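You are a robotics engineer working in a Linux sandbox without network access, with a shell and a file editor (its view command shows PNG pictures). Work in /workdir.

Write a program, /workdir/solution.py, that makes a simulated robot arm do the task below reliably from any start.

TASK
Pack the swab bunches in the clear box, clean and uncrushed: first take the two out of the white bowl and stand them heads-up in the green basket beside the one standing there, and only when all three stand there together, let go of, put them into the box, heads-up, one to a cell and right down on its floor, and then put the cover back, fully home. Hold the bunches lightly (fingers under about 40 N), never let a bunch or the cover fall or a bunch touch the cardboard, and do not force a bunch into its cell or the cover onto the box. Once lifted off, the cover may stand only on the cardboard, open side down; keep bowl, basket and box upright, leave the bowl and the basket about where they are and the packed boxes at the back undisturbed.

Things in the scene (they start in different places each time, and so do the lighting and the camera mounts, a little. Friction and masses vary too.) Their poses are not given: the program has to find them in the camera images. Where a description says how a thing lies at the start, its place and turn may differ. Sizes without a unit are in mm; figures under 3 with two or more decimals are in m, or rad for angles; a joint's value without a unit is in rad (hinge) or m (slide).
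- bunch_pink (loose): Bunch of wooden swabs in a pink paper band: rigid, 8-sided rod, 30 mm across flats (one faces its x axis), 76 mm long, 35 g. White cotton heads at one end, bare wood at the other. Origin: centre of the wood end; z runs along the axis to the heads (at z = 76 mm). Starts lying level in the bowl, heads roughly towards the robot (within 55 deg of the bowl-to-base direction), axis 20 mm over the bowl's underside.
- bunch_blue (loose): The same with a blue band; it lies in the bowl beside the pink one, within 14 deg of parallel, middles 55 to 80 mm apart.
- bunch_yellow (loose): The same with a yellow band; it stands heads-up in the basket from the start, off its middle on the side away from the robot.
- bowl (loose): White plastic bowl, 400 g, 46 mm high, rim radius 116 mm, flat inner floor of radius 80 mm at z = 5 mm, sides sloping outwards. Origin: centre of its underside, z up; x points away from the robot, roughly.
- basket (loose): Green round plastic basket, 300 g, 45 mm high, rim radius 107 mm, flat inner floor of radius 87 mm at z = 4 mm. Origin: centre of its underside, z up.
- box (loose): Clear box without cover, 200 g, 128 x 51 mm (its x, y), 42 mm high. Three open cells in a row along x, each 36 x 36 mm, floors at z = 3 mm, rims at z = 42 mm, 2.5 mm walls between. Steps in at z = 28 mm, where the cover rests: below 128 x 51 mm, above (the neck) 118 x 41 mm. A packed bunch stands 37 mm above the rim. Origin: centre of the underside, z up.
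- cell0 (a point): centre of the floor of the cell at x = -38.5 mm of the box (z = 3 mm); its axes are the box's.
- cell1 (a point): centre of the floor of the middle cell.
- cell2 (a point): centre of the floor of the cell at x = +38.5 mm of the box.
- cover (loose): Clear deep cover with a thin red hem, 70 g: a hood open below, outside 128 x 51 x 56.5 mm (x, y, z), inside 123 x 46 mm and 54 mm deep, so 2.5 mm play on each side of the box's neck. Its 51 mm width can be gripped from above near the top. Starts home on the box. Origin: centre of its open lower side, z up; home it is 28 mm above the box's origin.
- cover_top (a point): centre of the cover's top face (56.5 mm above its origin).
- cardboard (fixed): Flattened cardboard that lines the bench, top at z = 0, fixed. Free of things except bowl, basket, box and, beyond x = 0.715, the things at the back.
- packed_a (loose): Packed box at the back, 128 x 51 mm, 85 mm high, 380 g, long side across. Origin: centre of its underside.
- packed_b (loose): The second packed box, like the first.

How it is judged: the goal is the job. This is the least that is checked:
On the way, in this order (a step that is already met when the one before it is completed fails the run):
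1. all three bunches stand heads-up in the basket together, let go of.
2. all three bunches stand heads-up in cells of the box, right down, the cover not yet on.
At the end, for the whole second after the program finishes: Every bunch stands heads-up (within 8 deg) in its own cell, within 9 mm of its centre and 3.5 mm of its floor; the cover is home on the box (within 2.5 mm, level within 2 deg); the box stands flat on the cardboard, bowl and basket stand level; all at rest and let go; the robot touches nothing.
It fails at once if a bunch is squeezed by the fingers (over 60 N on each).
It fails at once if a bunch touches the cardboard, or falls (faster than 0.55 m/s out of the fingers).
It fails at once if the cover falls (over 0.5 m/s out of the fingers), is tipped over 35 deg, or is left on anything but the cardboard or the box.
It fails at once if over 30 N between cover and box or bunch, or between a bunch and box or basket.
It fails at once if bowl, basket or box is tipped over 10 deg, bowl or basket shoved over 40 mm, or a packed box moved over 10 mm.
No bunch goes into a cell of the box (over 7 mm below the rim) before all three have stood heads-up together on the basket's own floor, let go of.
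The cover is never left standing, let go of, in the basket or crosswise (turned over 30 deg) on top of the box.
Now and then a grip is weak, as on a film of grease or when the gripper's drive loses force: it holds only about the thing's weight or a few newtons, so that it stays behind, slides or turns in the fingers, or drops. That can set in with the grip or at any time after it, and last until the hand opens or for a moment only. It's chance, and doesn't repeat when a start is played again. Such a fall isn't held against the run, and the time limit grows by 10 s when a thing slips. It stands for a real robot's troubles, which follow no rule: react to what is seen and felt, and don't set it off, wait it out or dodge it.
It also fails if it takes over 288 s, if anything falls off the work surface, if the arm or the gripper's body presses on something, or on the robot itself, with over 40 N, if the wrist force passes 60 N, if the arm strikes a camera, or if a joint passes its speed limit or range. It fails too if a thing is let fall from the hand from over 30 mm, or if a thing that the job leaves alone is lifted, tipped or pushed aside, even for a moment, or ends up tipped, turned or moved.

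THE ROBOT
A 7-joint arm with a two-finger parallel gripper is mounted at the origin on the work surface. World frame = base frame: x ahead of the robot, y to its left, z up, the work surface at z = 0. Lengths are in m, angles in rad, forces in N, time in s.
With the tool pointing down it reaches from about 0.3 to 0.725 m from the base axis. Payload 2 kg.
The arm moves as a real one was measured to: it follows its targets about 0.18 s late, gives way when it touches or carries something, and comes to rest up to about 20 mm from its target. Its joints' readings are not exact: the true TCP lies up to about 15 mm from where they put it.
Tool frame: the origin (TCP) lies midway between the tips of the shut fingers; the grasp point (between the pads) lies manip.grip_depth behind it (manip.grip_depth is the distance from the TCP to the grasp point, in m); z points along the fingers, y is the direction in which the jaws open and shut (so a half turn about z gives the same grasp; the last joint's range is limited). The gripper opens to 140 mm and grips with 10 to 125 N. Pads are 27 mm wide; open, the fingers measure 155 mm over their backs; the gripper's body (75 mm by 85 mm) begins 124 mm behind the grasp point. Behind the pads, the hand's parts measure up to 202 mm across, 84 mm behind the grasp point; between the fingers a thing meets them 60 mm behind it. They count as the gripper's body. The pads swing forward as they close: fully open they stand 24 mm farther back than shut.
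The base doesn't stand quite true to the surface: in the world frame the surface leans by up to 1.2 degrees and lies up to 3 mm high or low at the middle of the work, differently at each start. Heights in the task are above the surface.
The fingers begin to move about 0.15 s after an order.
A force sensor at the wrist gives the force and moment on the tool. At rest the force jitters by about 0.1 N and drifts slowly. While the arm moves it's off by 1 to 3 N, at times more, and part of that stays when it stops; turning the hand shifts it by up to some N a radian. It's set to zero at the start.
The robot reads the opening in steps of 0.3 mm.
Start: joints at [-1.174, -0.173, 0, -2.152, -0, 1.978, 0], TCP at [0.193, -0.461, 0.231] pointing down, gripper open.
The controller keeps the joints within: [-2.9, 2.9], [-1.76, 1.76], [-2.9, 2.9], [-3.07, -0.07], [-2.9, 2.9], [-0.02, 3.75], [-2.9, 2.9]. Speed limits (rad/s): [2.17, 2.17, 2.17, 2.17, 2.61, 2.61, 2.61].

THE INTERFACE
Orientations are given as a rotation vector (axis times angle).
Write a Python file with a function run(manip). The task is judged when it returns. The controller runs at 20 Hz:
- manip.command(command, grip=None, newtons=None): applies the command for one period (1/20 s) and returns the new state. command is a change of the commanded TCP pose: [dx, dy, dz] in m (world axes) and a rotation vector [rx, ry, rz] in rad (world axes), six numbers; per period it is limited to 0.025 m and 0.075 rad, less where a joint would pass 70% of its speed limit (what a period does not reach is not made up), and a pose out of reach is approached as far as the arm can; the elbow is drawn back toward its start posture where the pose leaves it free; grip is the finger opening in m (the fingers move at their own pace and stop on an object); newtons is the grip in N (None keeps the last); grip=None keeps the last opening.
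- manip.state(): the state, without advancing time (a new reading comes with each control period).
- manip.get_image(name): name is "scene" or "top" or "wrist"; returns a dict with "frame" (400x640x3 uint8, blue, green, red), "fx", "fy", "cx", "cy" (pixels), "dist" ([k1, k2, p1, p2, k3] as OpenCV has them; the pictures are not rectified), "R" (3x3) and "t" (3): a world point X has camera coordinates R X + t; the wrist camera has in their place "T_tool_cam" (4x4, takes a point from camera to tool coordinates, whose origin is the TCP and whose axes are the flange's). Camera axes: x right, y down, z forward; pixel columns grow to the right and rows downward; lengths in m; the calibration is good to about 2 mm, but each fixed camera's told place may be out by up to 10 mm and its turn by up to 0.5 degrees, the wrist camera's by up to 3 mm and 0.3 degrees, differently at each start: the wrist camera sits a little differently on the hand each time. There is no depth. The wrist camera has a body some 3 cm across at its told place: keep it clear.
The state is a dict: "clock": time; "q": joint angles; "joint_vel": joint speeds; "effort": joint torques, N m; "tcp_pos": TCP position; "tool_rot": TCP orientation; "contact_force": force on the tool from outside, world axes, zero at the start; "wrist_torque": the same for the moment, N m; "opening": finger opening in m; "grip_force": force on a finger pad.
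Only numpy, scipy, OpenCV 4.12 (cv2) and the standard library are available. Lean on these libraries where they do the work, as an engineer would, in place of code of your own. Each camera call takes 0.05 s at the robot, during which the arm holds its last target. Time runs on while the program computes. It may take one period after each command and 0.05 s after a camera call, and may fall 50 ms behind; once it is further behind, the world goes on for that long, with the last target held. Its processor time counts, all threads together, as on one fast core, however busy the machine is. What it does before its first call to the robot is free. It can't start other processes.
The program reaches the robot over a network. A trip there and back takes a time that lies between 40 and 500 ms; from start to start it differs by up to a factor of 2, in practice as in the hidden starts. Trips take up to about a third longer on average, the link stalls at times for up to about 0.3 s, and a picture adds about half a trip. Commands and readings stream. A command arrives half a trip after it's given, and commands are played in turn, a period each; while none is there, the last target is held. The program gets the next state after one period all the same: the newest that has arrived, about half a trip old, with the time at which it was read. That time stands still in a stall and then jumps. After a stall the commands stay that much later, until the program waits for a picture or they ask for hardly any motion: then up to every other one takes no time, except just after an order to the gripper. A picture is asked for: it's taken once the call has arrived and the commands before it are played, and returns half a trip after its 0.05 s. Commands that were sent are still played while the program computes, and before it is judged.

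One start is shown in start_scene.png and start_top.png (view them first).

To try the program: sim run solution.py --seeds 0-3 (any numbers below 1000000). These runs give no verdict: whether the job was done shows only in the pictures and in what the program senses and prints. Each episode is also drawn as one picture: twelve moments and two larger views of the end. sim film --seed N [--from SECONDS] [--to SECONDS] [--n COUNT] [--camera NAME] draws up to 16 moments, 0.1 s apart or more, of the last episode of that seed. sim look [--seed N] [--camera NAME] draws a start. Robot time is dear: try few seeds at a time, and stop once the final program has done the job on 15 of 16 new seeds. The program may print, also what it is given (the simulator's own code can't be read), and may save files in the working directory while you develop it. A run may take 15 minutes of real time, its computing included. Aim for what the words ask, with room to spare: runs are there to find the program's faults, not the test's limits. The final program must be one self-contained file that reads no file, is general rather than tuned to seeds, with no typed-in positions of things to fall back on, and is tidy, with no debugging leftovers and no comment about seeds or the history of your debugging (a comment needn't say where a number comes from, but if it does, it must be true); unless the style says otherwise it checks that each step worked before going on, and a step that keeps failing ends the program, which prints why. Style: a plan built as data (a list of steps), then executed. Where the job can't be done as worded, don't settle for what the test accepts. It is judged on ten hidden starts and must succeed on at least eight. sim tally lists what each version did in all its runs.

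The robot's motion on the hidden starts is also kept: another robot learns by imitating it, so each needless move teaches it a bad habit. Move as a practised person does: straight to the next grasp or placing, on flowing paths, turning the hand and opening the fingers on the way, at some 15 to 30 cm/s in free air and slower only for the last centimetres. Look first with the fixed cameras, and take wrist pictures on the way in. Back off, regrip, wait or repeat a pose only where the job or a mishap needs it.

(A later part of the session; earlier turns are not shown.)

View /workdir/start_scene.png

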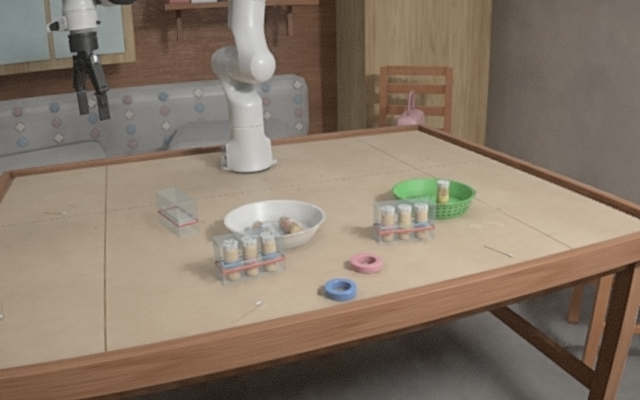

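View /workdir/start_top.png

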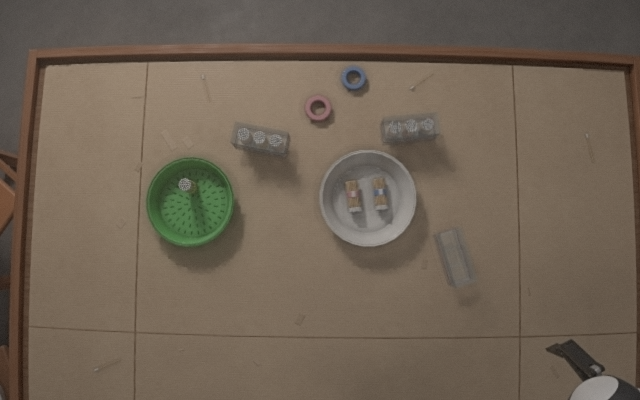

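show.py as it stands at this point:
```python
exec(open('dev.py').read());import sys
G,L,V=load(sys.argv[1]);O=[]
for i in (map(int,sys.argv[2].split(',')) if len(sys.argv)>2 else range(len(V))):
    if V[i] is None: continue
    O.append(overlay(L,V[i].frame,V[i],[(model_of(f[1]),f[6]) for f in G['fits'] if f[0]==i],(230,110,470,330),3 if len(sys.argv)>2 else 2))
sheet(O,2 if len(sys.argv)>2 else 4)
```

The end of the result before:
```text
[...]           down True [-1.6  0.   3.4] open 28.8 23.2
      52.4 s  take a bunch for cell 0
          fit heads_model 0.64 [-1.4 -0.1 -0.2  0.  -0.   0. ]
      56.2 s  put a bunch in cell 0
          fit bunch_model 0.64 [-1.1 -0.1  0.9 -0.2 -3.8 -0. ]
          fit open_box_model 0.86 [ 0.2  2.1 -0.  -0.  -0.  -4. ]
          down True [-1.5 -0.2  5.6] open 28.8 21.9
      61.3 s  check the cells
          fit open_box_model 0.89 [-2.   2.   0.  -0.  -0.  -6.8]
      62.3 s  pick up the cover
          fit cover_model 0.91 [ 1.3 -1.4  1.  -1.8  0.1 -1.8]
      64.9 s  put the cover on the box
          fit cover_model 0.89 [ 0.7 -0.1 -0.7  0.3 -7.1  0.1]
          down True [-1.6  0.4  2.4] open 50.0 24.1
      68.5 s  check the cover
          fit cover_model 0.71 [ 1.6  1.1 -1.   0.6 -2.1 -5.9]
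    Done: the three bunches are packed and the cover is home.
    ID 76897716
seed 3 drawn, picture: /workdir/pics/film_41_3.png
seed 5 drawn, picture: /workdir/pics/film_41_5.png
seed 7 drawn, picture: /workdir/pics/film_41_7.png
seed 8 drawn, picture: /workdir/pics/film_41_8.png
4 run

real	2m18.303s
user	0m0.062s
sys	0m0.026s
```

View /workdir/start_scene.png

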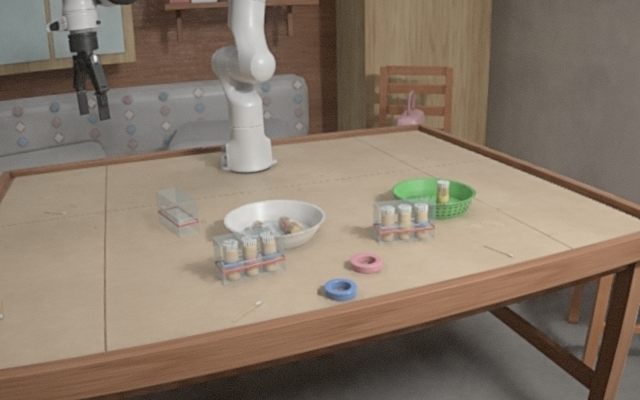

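```bash
cd /workdir && cat t5.py; timeout 60 python3 t5.py 3 33.5 43.5 2
```

```bash
cd /workdir && timeout 100 python3 show.py 3 6,7,8,11,12,16
```

View /workdir/pics/m.png

```text
exec(open('dev.py').read());import sys
G,L,V=load(sys.argv[1])
for i,t in enumerate(G['ticks']):
    s=t[1]
    if float(sys.argv[2])<s['clock']<float(sys.argv[3]) and i%int(sys.argv[4])==0:print(round(s['clock'],2),t[0][:3,3].round(3),s['tcp_pos'].round(3),s['contact_force'].round(1),round(s['opening'],4),round(s['grip_force'],1),s['q'].round(2),t[4].round(2),'LOOK' if i+1 in [l[3] for l in G['looks']] else '')
33.58 [ 0.545 -0.086  0.16 ] [ 0.559 -0.023  0.159] [ 1.1 -1.5  0.8] 0.0305 25.2 [ 0.1   0.04 -0.13 -2.1  -0.    2.16 -0.55] [ 0.    0.01 -0.15 -2.13 -0.    2.17 -0.68] 
33.67 [ 0.54  -0.113  0.16 ] [ 0.553 -0.05   0.159] [ 1.5  1.5 -1.8] 0.0305 25.2 [ 0.07  0.03 -0.15 -2.12 -0.    2.17 -0.61] [-0.03  0.   -0.17 -2.13 -0.    2.17 -0.73] 
33.77 [ 0.535 -0.139  0.157] [ 0.547 -0.078  0.159] [ 1.3  0.3 -0.1] 0.0305 25.2 [ 0.04  0.02 -0.17 -2.13 -0.    2.17 -0.66] [-0.06  0.01 -0.19 -2.14  0.    2.17 -0.78] 
33.88 [ 0.531 -0.16   0.149] [ 0.542 -0.105  0.159] [-1.1  1.7 -0.4] 0.0305 25.2 [ 0.    0.02 -0.19 -2.13 -0.    2.17 -0.72] [-0.08  0.02 -0.21 -2.14  0.01  2.19 -0.83] 
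33.98 [ 0.528 -0.174  0.144] [ 0.536 -0.131  0.158] [-0.2 -0.5  0.9] 0.0305 25.2 [-0.03  0.02 -0.21 -2.13  0.    2.18 -0.77] [-0.1   0.03 -0.21 -2.14  0.01  2.2  -0.86] 
34.08 [ 0.527 -0.181  0.144] [ 0.531 -0.154  0.152] [ 0.3 -2.4 -0.3] 0.0305 25.2 [-0.06  0.02 -0.22 -2.14  0.01  2.2  -0.82] [-0.12  0.04 -0.21 -2.14  0.01  2.21 -0.87] 
34.17 [ 0.526 -0.183  0.144] [ 0.526 -0.17   0.145] [-0.4 -2.2 -1.9] 0.0305 25.2 [-0.08  0.03 -0.23 -2.15  0.01  2.21 -0.85] [-0.12  0.04 -0.21 -2.14  0.01  2.2  -0.88] 
34.27 [ 0.526 -0.184  0.144] [ 0.523 -0.178  0.144] [-1.2 -0.7 -1.1] 0.0305 25.2 [-0.1   0.04 -0.23 -2.15  0.01  2.21 -0.87] [-0.13  0.04 -0.2  -2.14  0.01  2.21 -0.87] LOOK
34.61 [ 0.526 -0.183  0.143] [ 0.524 -0.18   0.145] [-0.3 -0.1 -0.5] 0.0305 25.2 [-0.1   0.04 -0.23 -2.14  0.01  2.21 -0.88] [-0.14  0.04 -0.2  -2.14  0.01  2.21 -0.87] 
34.71 [ 0.525 -0.183  0.139] [ 0.524 -0.18   0.145] [-0.5  0.2 -0.8] 0.0305 25.2 [-0.1   0.04 -0.23 -2.14  0.01  2.21 -0.88] [-0.14  0.04 -0.19 -2.15  0.01  2.22 -0.87] 
34.81 [ 0.525 -0.182  0.132] [ 0.524 -0.18   0.145] [-0.7  0.4  0.2] 0.0305 25.2 [-0.11  0.04 -0.23 -2.14  0.01  2.21 -0.88] [-0.15  0.05 -0.18 -2.15  0.01  2.24 -0.87] 
34.91 [ 0.525 -0.183  0.126] [ 0.525 -0.181  0.141] [-0.   0.4  1.4] 0.0305 25.2 [-0.11  0.04 -0.22 -2.15  0.01  2.22 -0.88] [-0.15  0.06 -0.18 -2.16  0.01  2.25 -0.87] 
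35.01 [ 0.525 -0.183  0.119] [ 0.524 -0.181  0.133] [-0.4  1.2 -1.3] 0.0305 25.2 [-0.12  0.05 -0.21 -2.16  0.01  2.24 -0.88] [-0.16  0.07 -0.17 -2.16  0.02  2.26 -0.88] 
35.11 [ 0.526 -0.183  0.113] [ 0.524 -0.182  0.126] [-0.1 -0.3 -0.4] 0.0305 25.2 [-0.13  0.06 -0.21 -2.16  0.02  2.25 -0.88] [-0.17  0.08 -0.17 -2.17  0.02  2.28 -0.88] 
35.21 [ 0.526 -0.183  0.107] [ 0.525 -0.182  0.12 ] [-0.9 -1.  -1.1] 0.0305 25.2 [-0.14  0.07 -0.2  -2.17  0.02  2.27 -0.88] [-0.17  0.09 -0.16 -2.18  0.02  2.3  -0.88] 
35.3 [ 0.526 -0.183  0.102] [ 0.525 -0.182  0.115] [-0.6  0.5  0.5] 0.0305 25.2 [-0.14  0.08 -0.19 -2.17  0.02  2.28 -0.88] [-0.18  0.1  -0.16 -2.18  0.02  2.31 -0.88] 
35.4 [ 0.526 -0.183  0.098] [ 0.525 -0.182  0.109] [-0.5  0.8 -0.4] 0.0305 25.2 [-0.15  0.09 -0.19 -2.18  0.03  2.3  -0.88] [-0.18  0.1  -0.15 -2.18  0.02  2.32 -0.88] 
35.5 [ 0.526 -0.183  0.095] [ 0.525 -0.182  0.104] [-1.3 -0.2 -0.6] 0.0305 25.2 [-0.16  0.1  -0.18 -2.18  0.03  2.31 -0.89] [-0.19  0.11 -0.15 -2.19  0.02  2.32 -0.88] 
35.61 [ 0.526 -0.183  0.091] [ 0.525 -0.182  0.1  ] [-1.3 -0.2 -0.4] 0.0305 25.2 [-0.16  0.1  -0.17 -2.19  0.03  2.32 -0.89] [-0.19  0.12 -0.14 -2.19  0.02  2.33 -0.88] 
35.71 [ 0.526 -0.183  0.088] [ 0.526 -0.183  0.097] [-0.1 -0.5  0.1] 0.0305 25.2 [-0.17  0.11 -0.17 -2.19  0.03  2.33 -0.89] [-0.19  0.12 -0.14 -2.19  0.02  2.34 -0.88] 
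35.81 [ 0.526 -0.183  0.084] [ 0.526 -0.183  0.093] [-0.1 -0.3 -0.2] 0.0305 25.2 [-0.18  0.12 -0.16 -2.19  0.03  2.34 -0.89] [-0.2   0.13 -0.14 -2.19  0.02  2.35 -0.88] 
35.9 [ 0.526 -0.183  0.081] [ 0.526 -0.183  0.09 ] [-0.5  0.4 -0.9] 0.0305 25.2 [-0.18  0.12 -0.16 -2.19  0.03  2.34 -0.89] [-0.2   0.13 -0.13 -2.19  0.02  2.36 -0.88] 
36.01 [ 0.526 -0.183  0.077] [ 0.526 -0.183  0.086] [-0.2  0.4 -0.1] 0.0305 25.2 [-0.19  0.13 -0.15 -2.2   0.03  2.35 -0.89] [-0.21  0.14 -0.13 -2.2   0.03  2.37 -0.88] 
36.11 [ 0.527 -0.183  0.074] [ 0.526 -0.183  0.082] [-0.5  0.4 -0.5] 0.0305 25.2 [-0.19  0.13 -0.15 -2.2   0.03  2.36 -0.89] [-0.21  0.14 -0.12 -2.2   0.03  2.37 -0.88] 
36.21 [ 0.527 -0.183  0.07 ] [ 0.527 -0.183  0.081] [-1.8  0.2  4.4] 0.0305 25.6 [-0.2   0.14 -0.14 -2.2   0.03  2.36 -0.89] [-0.22  0.15 -0.12 -2.2   0.03  2.38 -0.88] LOOK
36.53 [ 0.527 -0.183  0.082] [ 0.527 -0.183  0.081] [-2.3  0.6  6.8] 0.0305 25.9 [-0.21  0.14 -0.13 -2.2   0.03  2.37 -0.89] [-0.22  0.13 -0.11 -2.19  0.02  2.35 -0.88] 
36.62 [ 0.527 -0.183  0.089] [ 0.528 -0.183  0.08 ] [-1.3  0.6  0.5] 0.0305 25.3 [-0.21  0.14 -0.13 -2.2   0.03  2.37 -0.89] [-0.22  0.12 -0.11 -2.19  0.02  2.34 -0.88] 
36.73 [ 0.527 -0.183  0.102] [ 0.528 -0.182  0.079] [-1.1  0.1 -1.2] 0.0305 25.2 [-0.21  0.14 -0.13 -2.2   0.03  2.37 -0.89] [-0.23  0.1  -0.11 -2.17  0.01  2.3  -0.88] 
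36.83 [ 0.527 -0.183  0.118] [ 0.528 -0.182  0.083] [-1.4 -0.4 -2.3] 0.0305 25.3 [-0.21  0.13 -0.13 -2.19  0.03  2.36 -0.89] [-0.23  0.08 -0.1  -2.16  0.01  2.26 -0.87] 
36.93 [ 0.527 -0.183  0.133] [ 0.527 -0.182  0.097] [ 0.2 -1.1 -1.4] 0.0305 25.2 [-0.21  0.12 -0.12 -2.17  0.02  2.31 -0.88] [-0.23  0.06 -0.1  -2.14  0.01  2.23 -0.87] 
37.03 [ 0.527 -0.183  0.141] [ 0.528 -0.183  0.116] [-0.6 -1.1 -0.9] 0.0305 25.2 [-0.21  0.09 -0.12 -2.15  0.02  2.27 -0.88] [-0.23  0.05 -0.1  -2.13  0.01  2.21 -0.87] 
37.13 [ 0.527 -0.183  0.144] [ 0.529 -0.183  0.132] [ 0.6 -0.1  1.1] 0.0305 25.2 [-0.22  0.07 -0.12 -2.14  0.01  2.24 -0.88] [-0.24  0.04 -0.1  -2.13  0.01  2.21 -0.87] 
37.45 [ 0.527 -0.183  0.144] [ 0.528 -0.184  0.141] [-0.3 -0.3  0.1] 0.0305 25.2 [-0.23  0.05 -0.11 -2.13  0.01  2.22 -0.88] [-0.24  0.04 -0.09 -2.13  0.    2.21 -0.87] 
37.54 [ 0.526 -0.183  0.141] [ 0.528 -0.184  0.141] [-0.4 -0.2 -0.3] 0.0305 25.2 [-0.23  0.05 -0.11 -2.13  0.01  2.22 -0.88] [-0.24  0.04 -0.09 -2.14  0.01  2.21 -0.87] 
37.65 [ 0.525 -0.183  0.136] [ 0.528 -0.183  0.141] [-0.3 -0.1 -0.1] 0.0305 25.2 [-0.23  0.05 -0.11 -2.13  0.01  2.22 -0.88] [-0.25  0.04 -0.09 -2.15  0.01  2.23 -0.87] 
37.74 [ 0.524 -0.183  0.129] [ 0.527 -0.183  0.141] [ 0.6 -0.3  0.4] 0.0305 25.2 [-0.23  0.05 -0.11 -2.13  0.01  2.22 -0.88] [-0.25  0.05 -0.09 -2.16  0.01  2.25 -0.87] 
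37.85 [ 0.524 -0.183  0.123] [ 0.525 -0.183  0.136] [-0.7 -0.6  0.4] 0.0305 25.2 [-0.23  0.05 -0.1  -2.15  0.01  2.23 -0.88] [-0.25  0.06 -0.08 -2.17  0.01  2.26 -0.87] 
37.95 [ 0.524 -0.183  0.116] [ 0.523 -0.183  0.131] [-0.8  0.5 -1. ] 0.0305 25.2 [-0.24  0.06 -0.1  -2.16  0.01  2.25 -0.88] [-0.26  0.06 -0.08 -2.18  0.01  2.28 -0.87] 
38.05 [ 0.524 -0.183  0.11 ] [ 0.523 -0.183  0.125] [ 0.2 -0.3  0.1] 0.0305 25.2 [-0.24  0.06 -0.1  -2.17  0.01  2.26 -0.88] [-0.26  0.07 -0.08 -2.18  0.01  2.29 -0.87] 
38.14 [ 0.525 -0.183  0.104] [ 0.523 -0.183  0.12 ] [-0.8  0.4 -1.3] 0.0305 25.2 [-0.25  0.07 -0.09 -2.18  0.01  2.28 -0.88] [-0.26  0.08 -0.08 -2.19  0.01  2.31 -0.87] 
38.24 [ 0.525 -0.183  0.1  ] [ 0.523 -0.183  0.113] [-1.1 -0.  -0.1] 0.0305 25.2 [-0.25  0.07 -0.09 -2.19  0.02  2.29 -0.88] [-0.26  0.09 -0.07 -2.19  0.01  2.32 -0.88] 
38.35 [ 0.525 -0.183  0.096] [ 0.523 -0.183  0.107] [-1.4  0.6 -1. ] 0.0305 25.2 [-0.25  0.09 -0.09 -2.19  0.02  2.31 -0.88] [-0.27  0.1  -0.07 -2.19  0.01  2.32 -0.88] 
38.45 [ 0.525 -0.183  0.093] [ 0.524 -0.183  0.103] [-1.2  0.3 -0.5] 0.0305 25.2 [-0.25  0.09 -0.09 -2.19  0.02  2.32 -0.88] [-0.27  0.11 -0.07 -2.19  0.02  2.33 -0.88] 
38.55 [ 0.525 -0.183  0.089] [ 0.524 -0.183  0.099] [-0.3 -0.5  0.4] 0.0305 25.2 [-0.26  0.1  -0.08 -2.19  0.02  2.32 -0.88] [-0.27  0.11 -0.07 -2.19  0.02  2.34 -0.88] 
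38.64 [ 0.525 -0.183  0.086] [ 0.524 -0.183  0.096] [-0.7 -0.7 -0.1] 0.0305 25.2 [-0.26  0.11 -0.08 -2.2   0.02  2.33 -0.88] [-0.27  0.12 -0.06 -2.2   0.02  2.35 -0.88] 
38.75 [ 0.525 -0.183  0.082] [ 0.525 -0.183  0.092] [-1.3  0.2 -1. ] 0.0305 25.2 [-0.26  0.11 -0.08 -2.2   0.02  2.34 -0.88] [-0.27  0.12 -0.06 -2.2   0.02  2.35 -0.88] 
38.85 [ 0.525 -0.184  0.079] [ 0.525 -0.183  0.088] [-0.8 -0.4 -0.5] 0.0305 25.2 [-0.26  0.12 -0.08 -2.2   0.02  2.35 -0.88] [-0.28  0.13 -0.06 -2.2   0.02  2.36 -0.88] 
38.94 [ 0.525 -0.184  0.075] [ 0.525 -0.183  0.085] [-1.7 -0.2 -0.6] 0.0305 25.2 [-0.27  0.12 -0.07 -2.2   0.02  2.36 -0.88] [-0.28  0.14 -0.06 -2.2   0.02  2.37 -0.88] 
39.05 [ 0.525 -0.184  0.072] [ 0.525 -0.183  0.081] [-1.3  1.3  9.3] 0.0305 26.2 [-0.27  0.13 -0.07 -2.2   0.02  2.37 -0.88] [-0.28  0.14 -0.06 -2.2   0.02  2.38 -0.88] LOOK
39.37 [ 0.525 -0.183  0.083] [ 0.526 -0.183  0.081] [-2.3  0.9  6.9] 0.0305 25.8 [-0.27  0.13 -0.06 -2.2   0.02  2.37 -0.88] [-0.28  0.12 -0.05 -2.2   0.01  2.35 -0.88] 
39.46 [ 0.525 -0.183  0.089] [ 0.526 -0.183  0.081] [-2.1  0.7  6.5] 0.0305 25.8 [-0.27  0.13 -0.06 -2.2   0.02  2.37 -0.88] [-0.28  0.11 -0.05 -2.19  0.01  2.34 -0.87] 
39.56 [ 0.525 -0.183  0.102] [ 0.526 -0.184  0.082] [-0.8  0.  -0.6] 0.0305 25.3 [-0.28  0.13 -0.06 -2.2   0.02  2.37 -0.88] [-0.29  0.09 -0.05 -2.18  0.01  2.31 -0.87] 
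39.67 [ 0.525 -0.183  0.119] [ 0.526 -0.183  0.086] [-1.2  0.4 -3. ] 0.0305 25.3 [-0.28  0.12 -0.06 -2.2   0.02  2.35 -0.88] [-0.29  0.07 -0.05 -2.16  0.01  2.26 -0.87] 
39.76 [ 0.526 -0.183  0.133] [ 0.525 -0.183  0.097] [-1.6 -0.3 -1.3] 0.0305 25.2 [-0.28  0.11 -0.06 -2.18  0.02  2.32 -0.88] [-0.29  0.05 -0.05 -2.15  0.01  2.23 -0.87] 
39.87 [ 0.526 -0.182  0.141] [ 0.526 -0.183  0.116] [-1.7 -0.1 -1.1] 0.0305 25.2 [-0.28  0.08 -0.06 -2.16  0.02  2.27 -0.88] [-0.29  0.04 -0.05 -2.14  0.01  2.21 -0.87] 
39.96 [ 0.527 -0.182  0.143] [ 0.527 -0.183  0.131] [-0.9 -0.5  0.5] 0.0305 25.2 [-0.28  0.07 -0.06 -2.15  0.01  2.24 -0.88] [-0.29  0.04 -0.04 -2.14  0.01  2.21 -0.87] 
40.29 [ 0.527 -0.182  0.143] [ 0.527 -0.182  0.14 ] [-0.5  0.1 -0.4] 0.0305 25.2 [-0.28  0.05 -0.06 -2.14  0.01  2.22 -0.87] [-0.29  0.04 -0.04 -2.14  0.01  2.21 -0.87] 
40.39 [ 0.526 -0.181  0.14 ] [ 0.527 -0.182  0.14 ] [-0.5 -0.1 -0.7] 0.0305 25.2 [-0.28  0.05 -0.06 -2.14  0.01  2.22 -0.87] [-0.29  0.04 -0.04 -2.14  0.01  2.22 -0.87] 
40.49 [ 0.525 -0.181  0.135] [ 0.527 -0.182  0.14 ] [-0.7 -0.1 -0.8] 0.0305 25.2 [-0.28  0.05 -0.06 -2.14  0.01  2.22 -0.87] [-0.29  0.04 -0.04 -2.16  0.01  2.23 -0.87] 
40.59 [ 0.525 -0.18   0.128] [ 0.526 -0.182  0.14 ] [-1.2 -1.1  0.3] 0.0305 25.2 [-0.28  0.05 -0.06 -2.14  0.01  2.22 -0.87] [-0.29  0.05 -0.04 -2.16  0.01  2.25 -0.87] 
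40.69 [ 0.525 -0.18   0.122] [ 0.525 -0.181  0.136] [-1.3 -0.3  0.2] 0.0305 25.2 [-0.28  0.05 -0.06 -2.15  0.01  2.23 -0.87] [-0.29  0.06 -0.04 -2.17  0.01  2.26 -0.87] 
40.79 [ 0.525 -0.181  0.115] [ 0.524 -0.18   0.13 ] [-1.4  0.9  0.5] 0.0305 25.2 [-0.28  0.05 -0.05 -2.16  0.01  2.25 -0.87] [-0.3   0.07 -0.04 -2.18  0.01  2.28 -0.87] 
40.89 [ 0.525 -0.181  0.109] [ 0.524 -0.18   0.124] [-1.   0.4  0.5] 0.0305 25.2 [-0.28  0.06 -0.05 -2.17  0.01  2.27 -0.87] [-0.3   0.08 -0.04 -2.18  0.01  2.29 -0.87] 
40.99 [ 0.525 -0.181  0.103] [ 0.524 -0.18   0.118] [-0.3 -0.3  0. ] 0.0305 25.2 [-0.29  0.07 -0.05 -2.18  0.01  2.28 -0.87] [-0.3   0.09 -0.03 -2.19  0.01  2.31 -0.87] 
41.08 [ 0.526 -0.181  0.099] [ 0.524 -0.181  0.112] [-1.5  0.3 -0.3] 0.0305 25.2 [-0.29  0.08 -0.05 -2.19  0.01  2.29 -0.87] [-0.3   0.09 -0.03 -2.19  0.01  2.32 -0.87] 
41.19 [ 0.526 -0.181  0.096] [ 0.524 -0.181  0.106] [-0.2 -0.3 -0.4] 0.0305 25.2 [-0.29  0.09 -0.05 -2.19  0.01  2.31 -0.88] [-0.3   0.1  -0.03 -2.19  0.01  2.32 -0.87] 
41.28 [ 0.526 -0.181  0.092] [ 0.525 -0.181  0.103] [-0.4 -0.7  0.2] 0.0305 25.2 [-0.29  0.09 -0.05 -2.19  0.02  2.32 -0.88] [-0.3   0.11 -0.03 -2.19  0.01  2.33 -0.87] 
41.38 [ 0.526 -0.181  0.089] [ 0.525 -0.181  0.099] [-0.7 -0.3 -0.4] 0.0305 25.2 [-0.29  0.1  -0.05 -2.19  0.02  2.32 -0.88] [-0.3   0.11 -0.03 -2.19  0.01  2.34 -0.87] 
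41.48 [ 0.526 -0.181  0.085] [ 0.525 -0.181  0.096] [-0.6 -0.7 -0.2] 0.0305 25.2 [-0.29  0.11 -0.04 -2.19  0.02  2.33 -0.88] [-0.3   0.12 -0.03 -2.2   0.01  2.35 -0.87] 
41.58 [ 0.526 -0.181  0.082] [ 0.526 -0.181  0.093] [-0.3  0.2  0.2] 0.0305 25.2 [-0.29  0.11 -0.04 -2.2   0.02  2.34 -0.88] [-0.3   0.12 -0.03 -2.2   0.01  2.36 -0.87] 
41.68 [ 0.526 -0.181  0.078] [ 0.526 -0.181  0.089] [-1.8 -0.4 -0.9] 0.0305 25.2 [-0.29  0.12 -0.04 -2.2   0.02  2.35 -0.88] [-0.31  0.13 -0.03 -2.2   0.01  2.36 -0.87] 
41.79 [ 0.526 -0.181  0.075] [ 0.526 -0.181  0.085] [-0.5 -0.5 -0.7] 0.0305 25.2 [-0.29  0.12 -0.04 -2.2   0.02  2.36 -0.88] [-0.31  0.14 -0.03 -2.2   0.01  2.37 -0.87] 
41.89 [ 0.526 -0.181  0.071] [ 0.526 -0.181  0.082] [-1.  -0.4  2.9] 0.0305 25.5 [-0.3   0.13 -0.04 -2.2   0.02  2.37 -0.88] [-0.31  0.14 -0.03 -2.2   0.01  2.38 -0.87] 
41.99 [ 0.526 -0.181  0.068] [ 0.527 -0.181  0.079] [-0.6  0.1 -0.1] 0.0305 25.3 [-0.3   0.14 -0.04 -2.21  0.02  2.37 -0.88] [-0.31  0.15 -0.02 -2.21  0.01  2.39 -0.87] 
42.09 [ 0.526 -0.181  0.064] [ 0.527 -0.181  0.075] [ 0.1  0.1 -0.4] 0.0305 25.3 [-0.3   0.14 -0.04 -2.21  0.02  2.38 -0.88] [-0.31  0.15 -0.02 -2.21  0.01  2.4  -0.87] 
42.18 [ 0.526 -0.181  0.061] [ 0.527 -0.181  0.072] [-0.3 -0.1 -0.9] 0.0305 25.3 [-0.3   0.15 -0.04 -2.21  0.02  2.39 -0.88] [-0.31  0.16 -0.02 -2.21  0.01  2.4  -0.87] 
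42.29 [ 0.527 -0.181  0.057] [ 0.527 -0.181  0.068] [-0.7  0.1 -0.4] 0.0305 25.3 [-0.3   0.15 -0.04 -2.21  0.02  2.4  -0.88] [-0.31  0.17 -0.02 -2.21  0.01  2.41 -0.87] 
42.39 [ 0.527 -0.181  0.054] [ 0.527 -0.181  0.065] [-0.3  0.9 -0.1] 0.0305 25.3 [-0.3   0.16 -0.03 -2.21  0.02  2.41 -0.88] [-0.31  0.17 -0.02 -2.21  0.01  2.42 -0.87] 
42.49 [ 0.527 -0.181  0.05 ] [ 0.528 -0.181  0.061] [-0.3 -0.  -0.4] 0.0305 25.3 [-0.3   0.17 -0.03 -2.21  0.02  2.42 -0.88] [-0.31  0.18 -0.02 -2.22  0.01  2.43 -0.88] 
42.59 [ 0.527 -0.181  0.047] [ 0.528 -0.181  0.058] [-0.2  0.8  0.3] 0.0305 25.3 [-0.3   0.17 -0.03 -2.22  0.02  2.42 -0.88] [-0.31  0.19 -0.02 -2.22  0.01  2.43 -0.88] 
42.68 [ 0.527 -0.181  0.043] [ 0.528 -0.181  0.055] [-0.4  0.5  0.3] 0.0305 25.3 [-0.3   0.18 -0.03 -2.22  0.02  2.43 -0.88] [-0.31  0.19 -0.02 -2.22  0.01  2.44 -0.88] 
42.79 [ 0.527 -0.181  0.04 ] [ 0.528 -0.181  0.051] [ 0.6 -0.2  0.4] 0.0305 25.3 [-0.3   0.19 -0.03 -2.22  0.02  2.44 -0.88] [-0.32  0.2  -0.02 -2.22  0.01  2.45 -0.88] 
42.89 [ 0.527 -0.181  0.038] [ 0.528 -0.181  0.048] [0.1 0.8 0.1] 0.0305 25.3 [-0.3   0.19 -0.03 -2.22  0.02  2.45 -0.88] [-0.32  0.2  -0.02 -2.22  0.01  2.45 -0.88] 
42.99 [ 0.527 -0.181  0.038] [ 0.528 -0.181  0.044] [-0.9  0.6 -0.3] 0.0305 25.3 [-0.3   0.2  -0.03 -2.22  0.02  2.45 -0.88] [-0.32  0.2  -0.02 -2.22  0.01  2.45 -0.88] 
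43.33 [ 0.528 -0.181  0.043] [ 0.528 -0.181  0.043] [-0.6  0.4  3.3] 0.0305 25.6 [-0.31  0.2  -0.03 -2.22  0.02  2.46 -0.88] [-0.32  0.19 -0.02 -2.22  0.01  2.44 -0.88] 
43.43 [ 0.528 -0.181  0.045] [ 0.528 -0.181  0.043] [-0.8  0.7  3.2] 0.0305 25.6 [-0.31  0.2  -0.03 -2.22  0.02  2.46 -0.88] [-0.32  0.19 -0.02 -2.22  0.01  2.44 -0.87]
```

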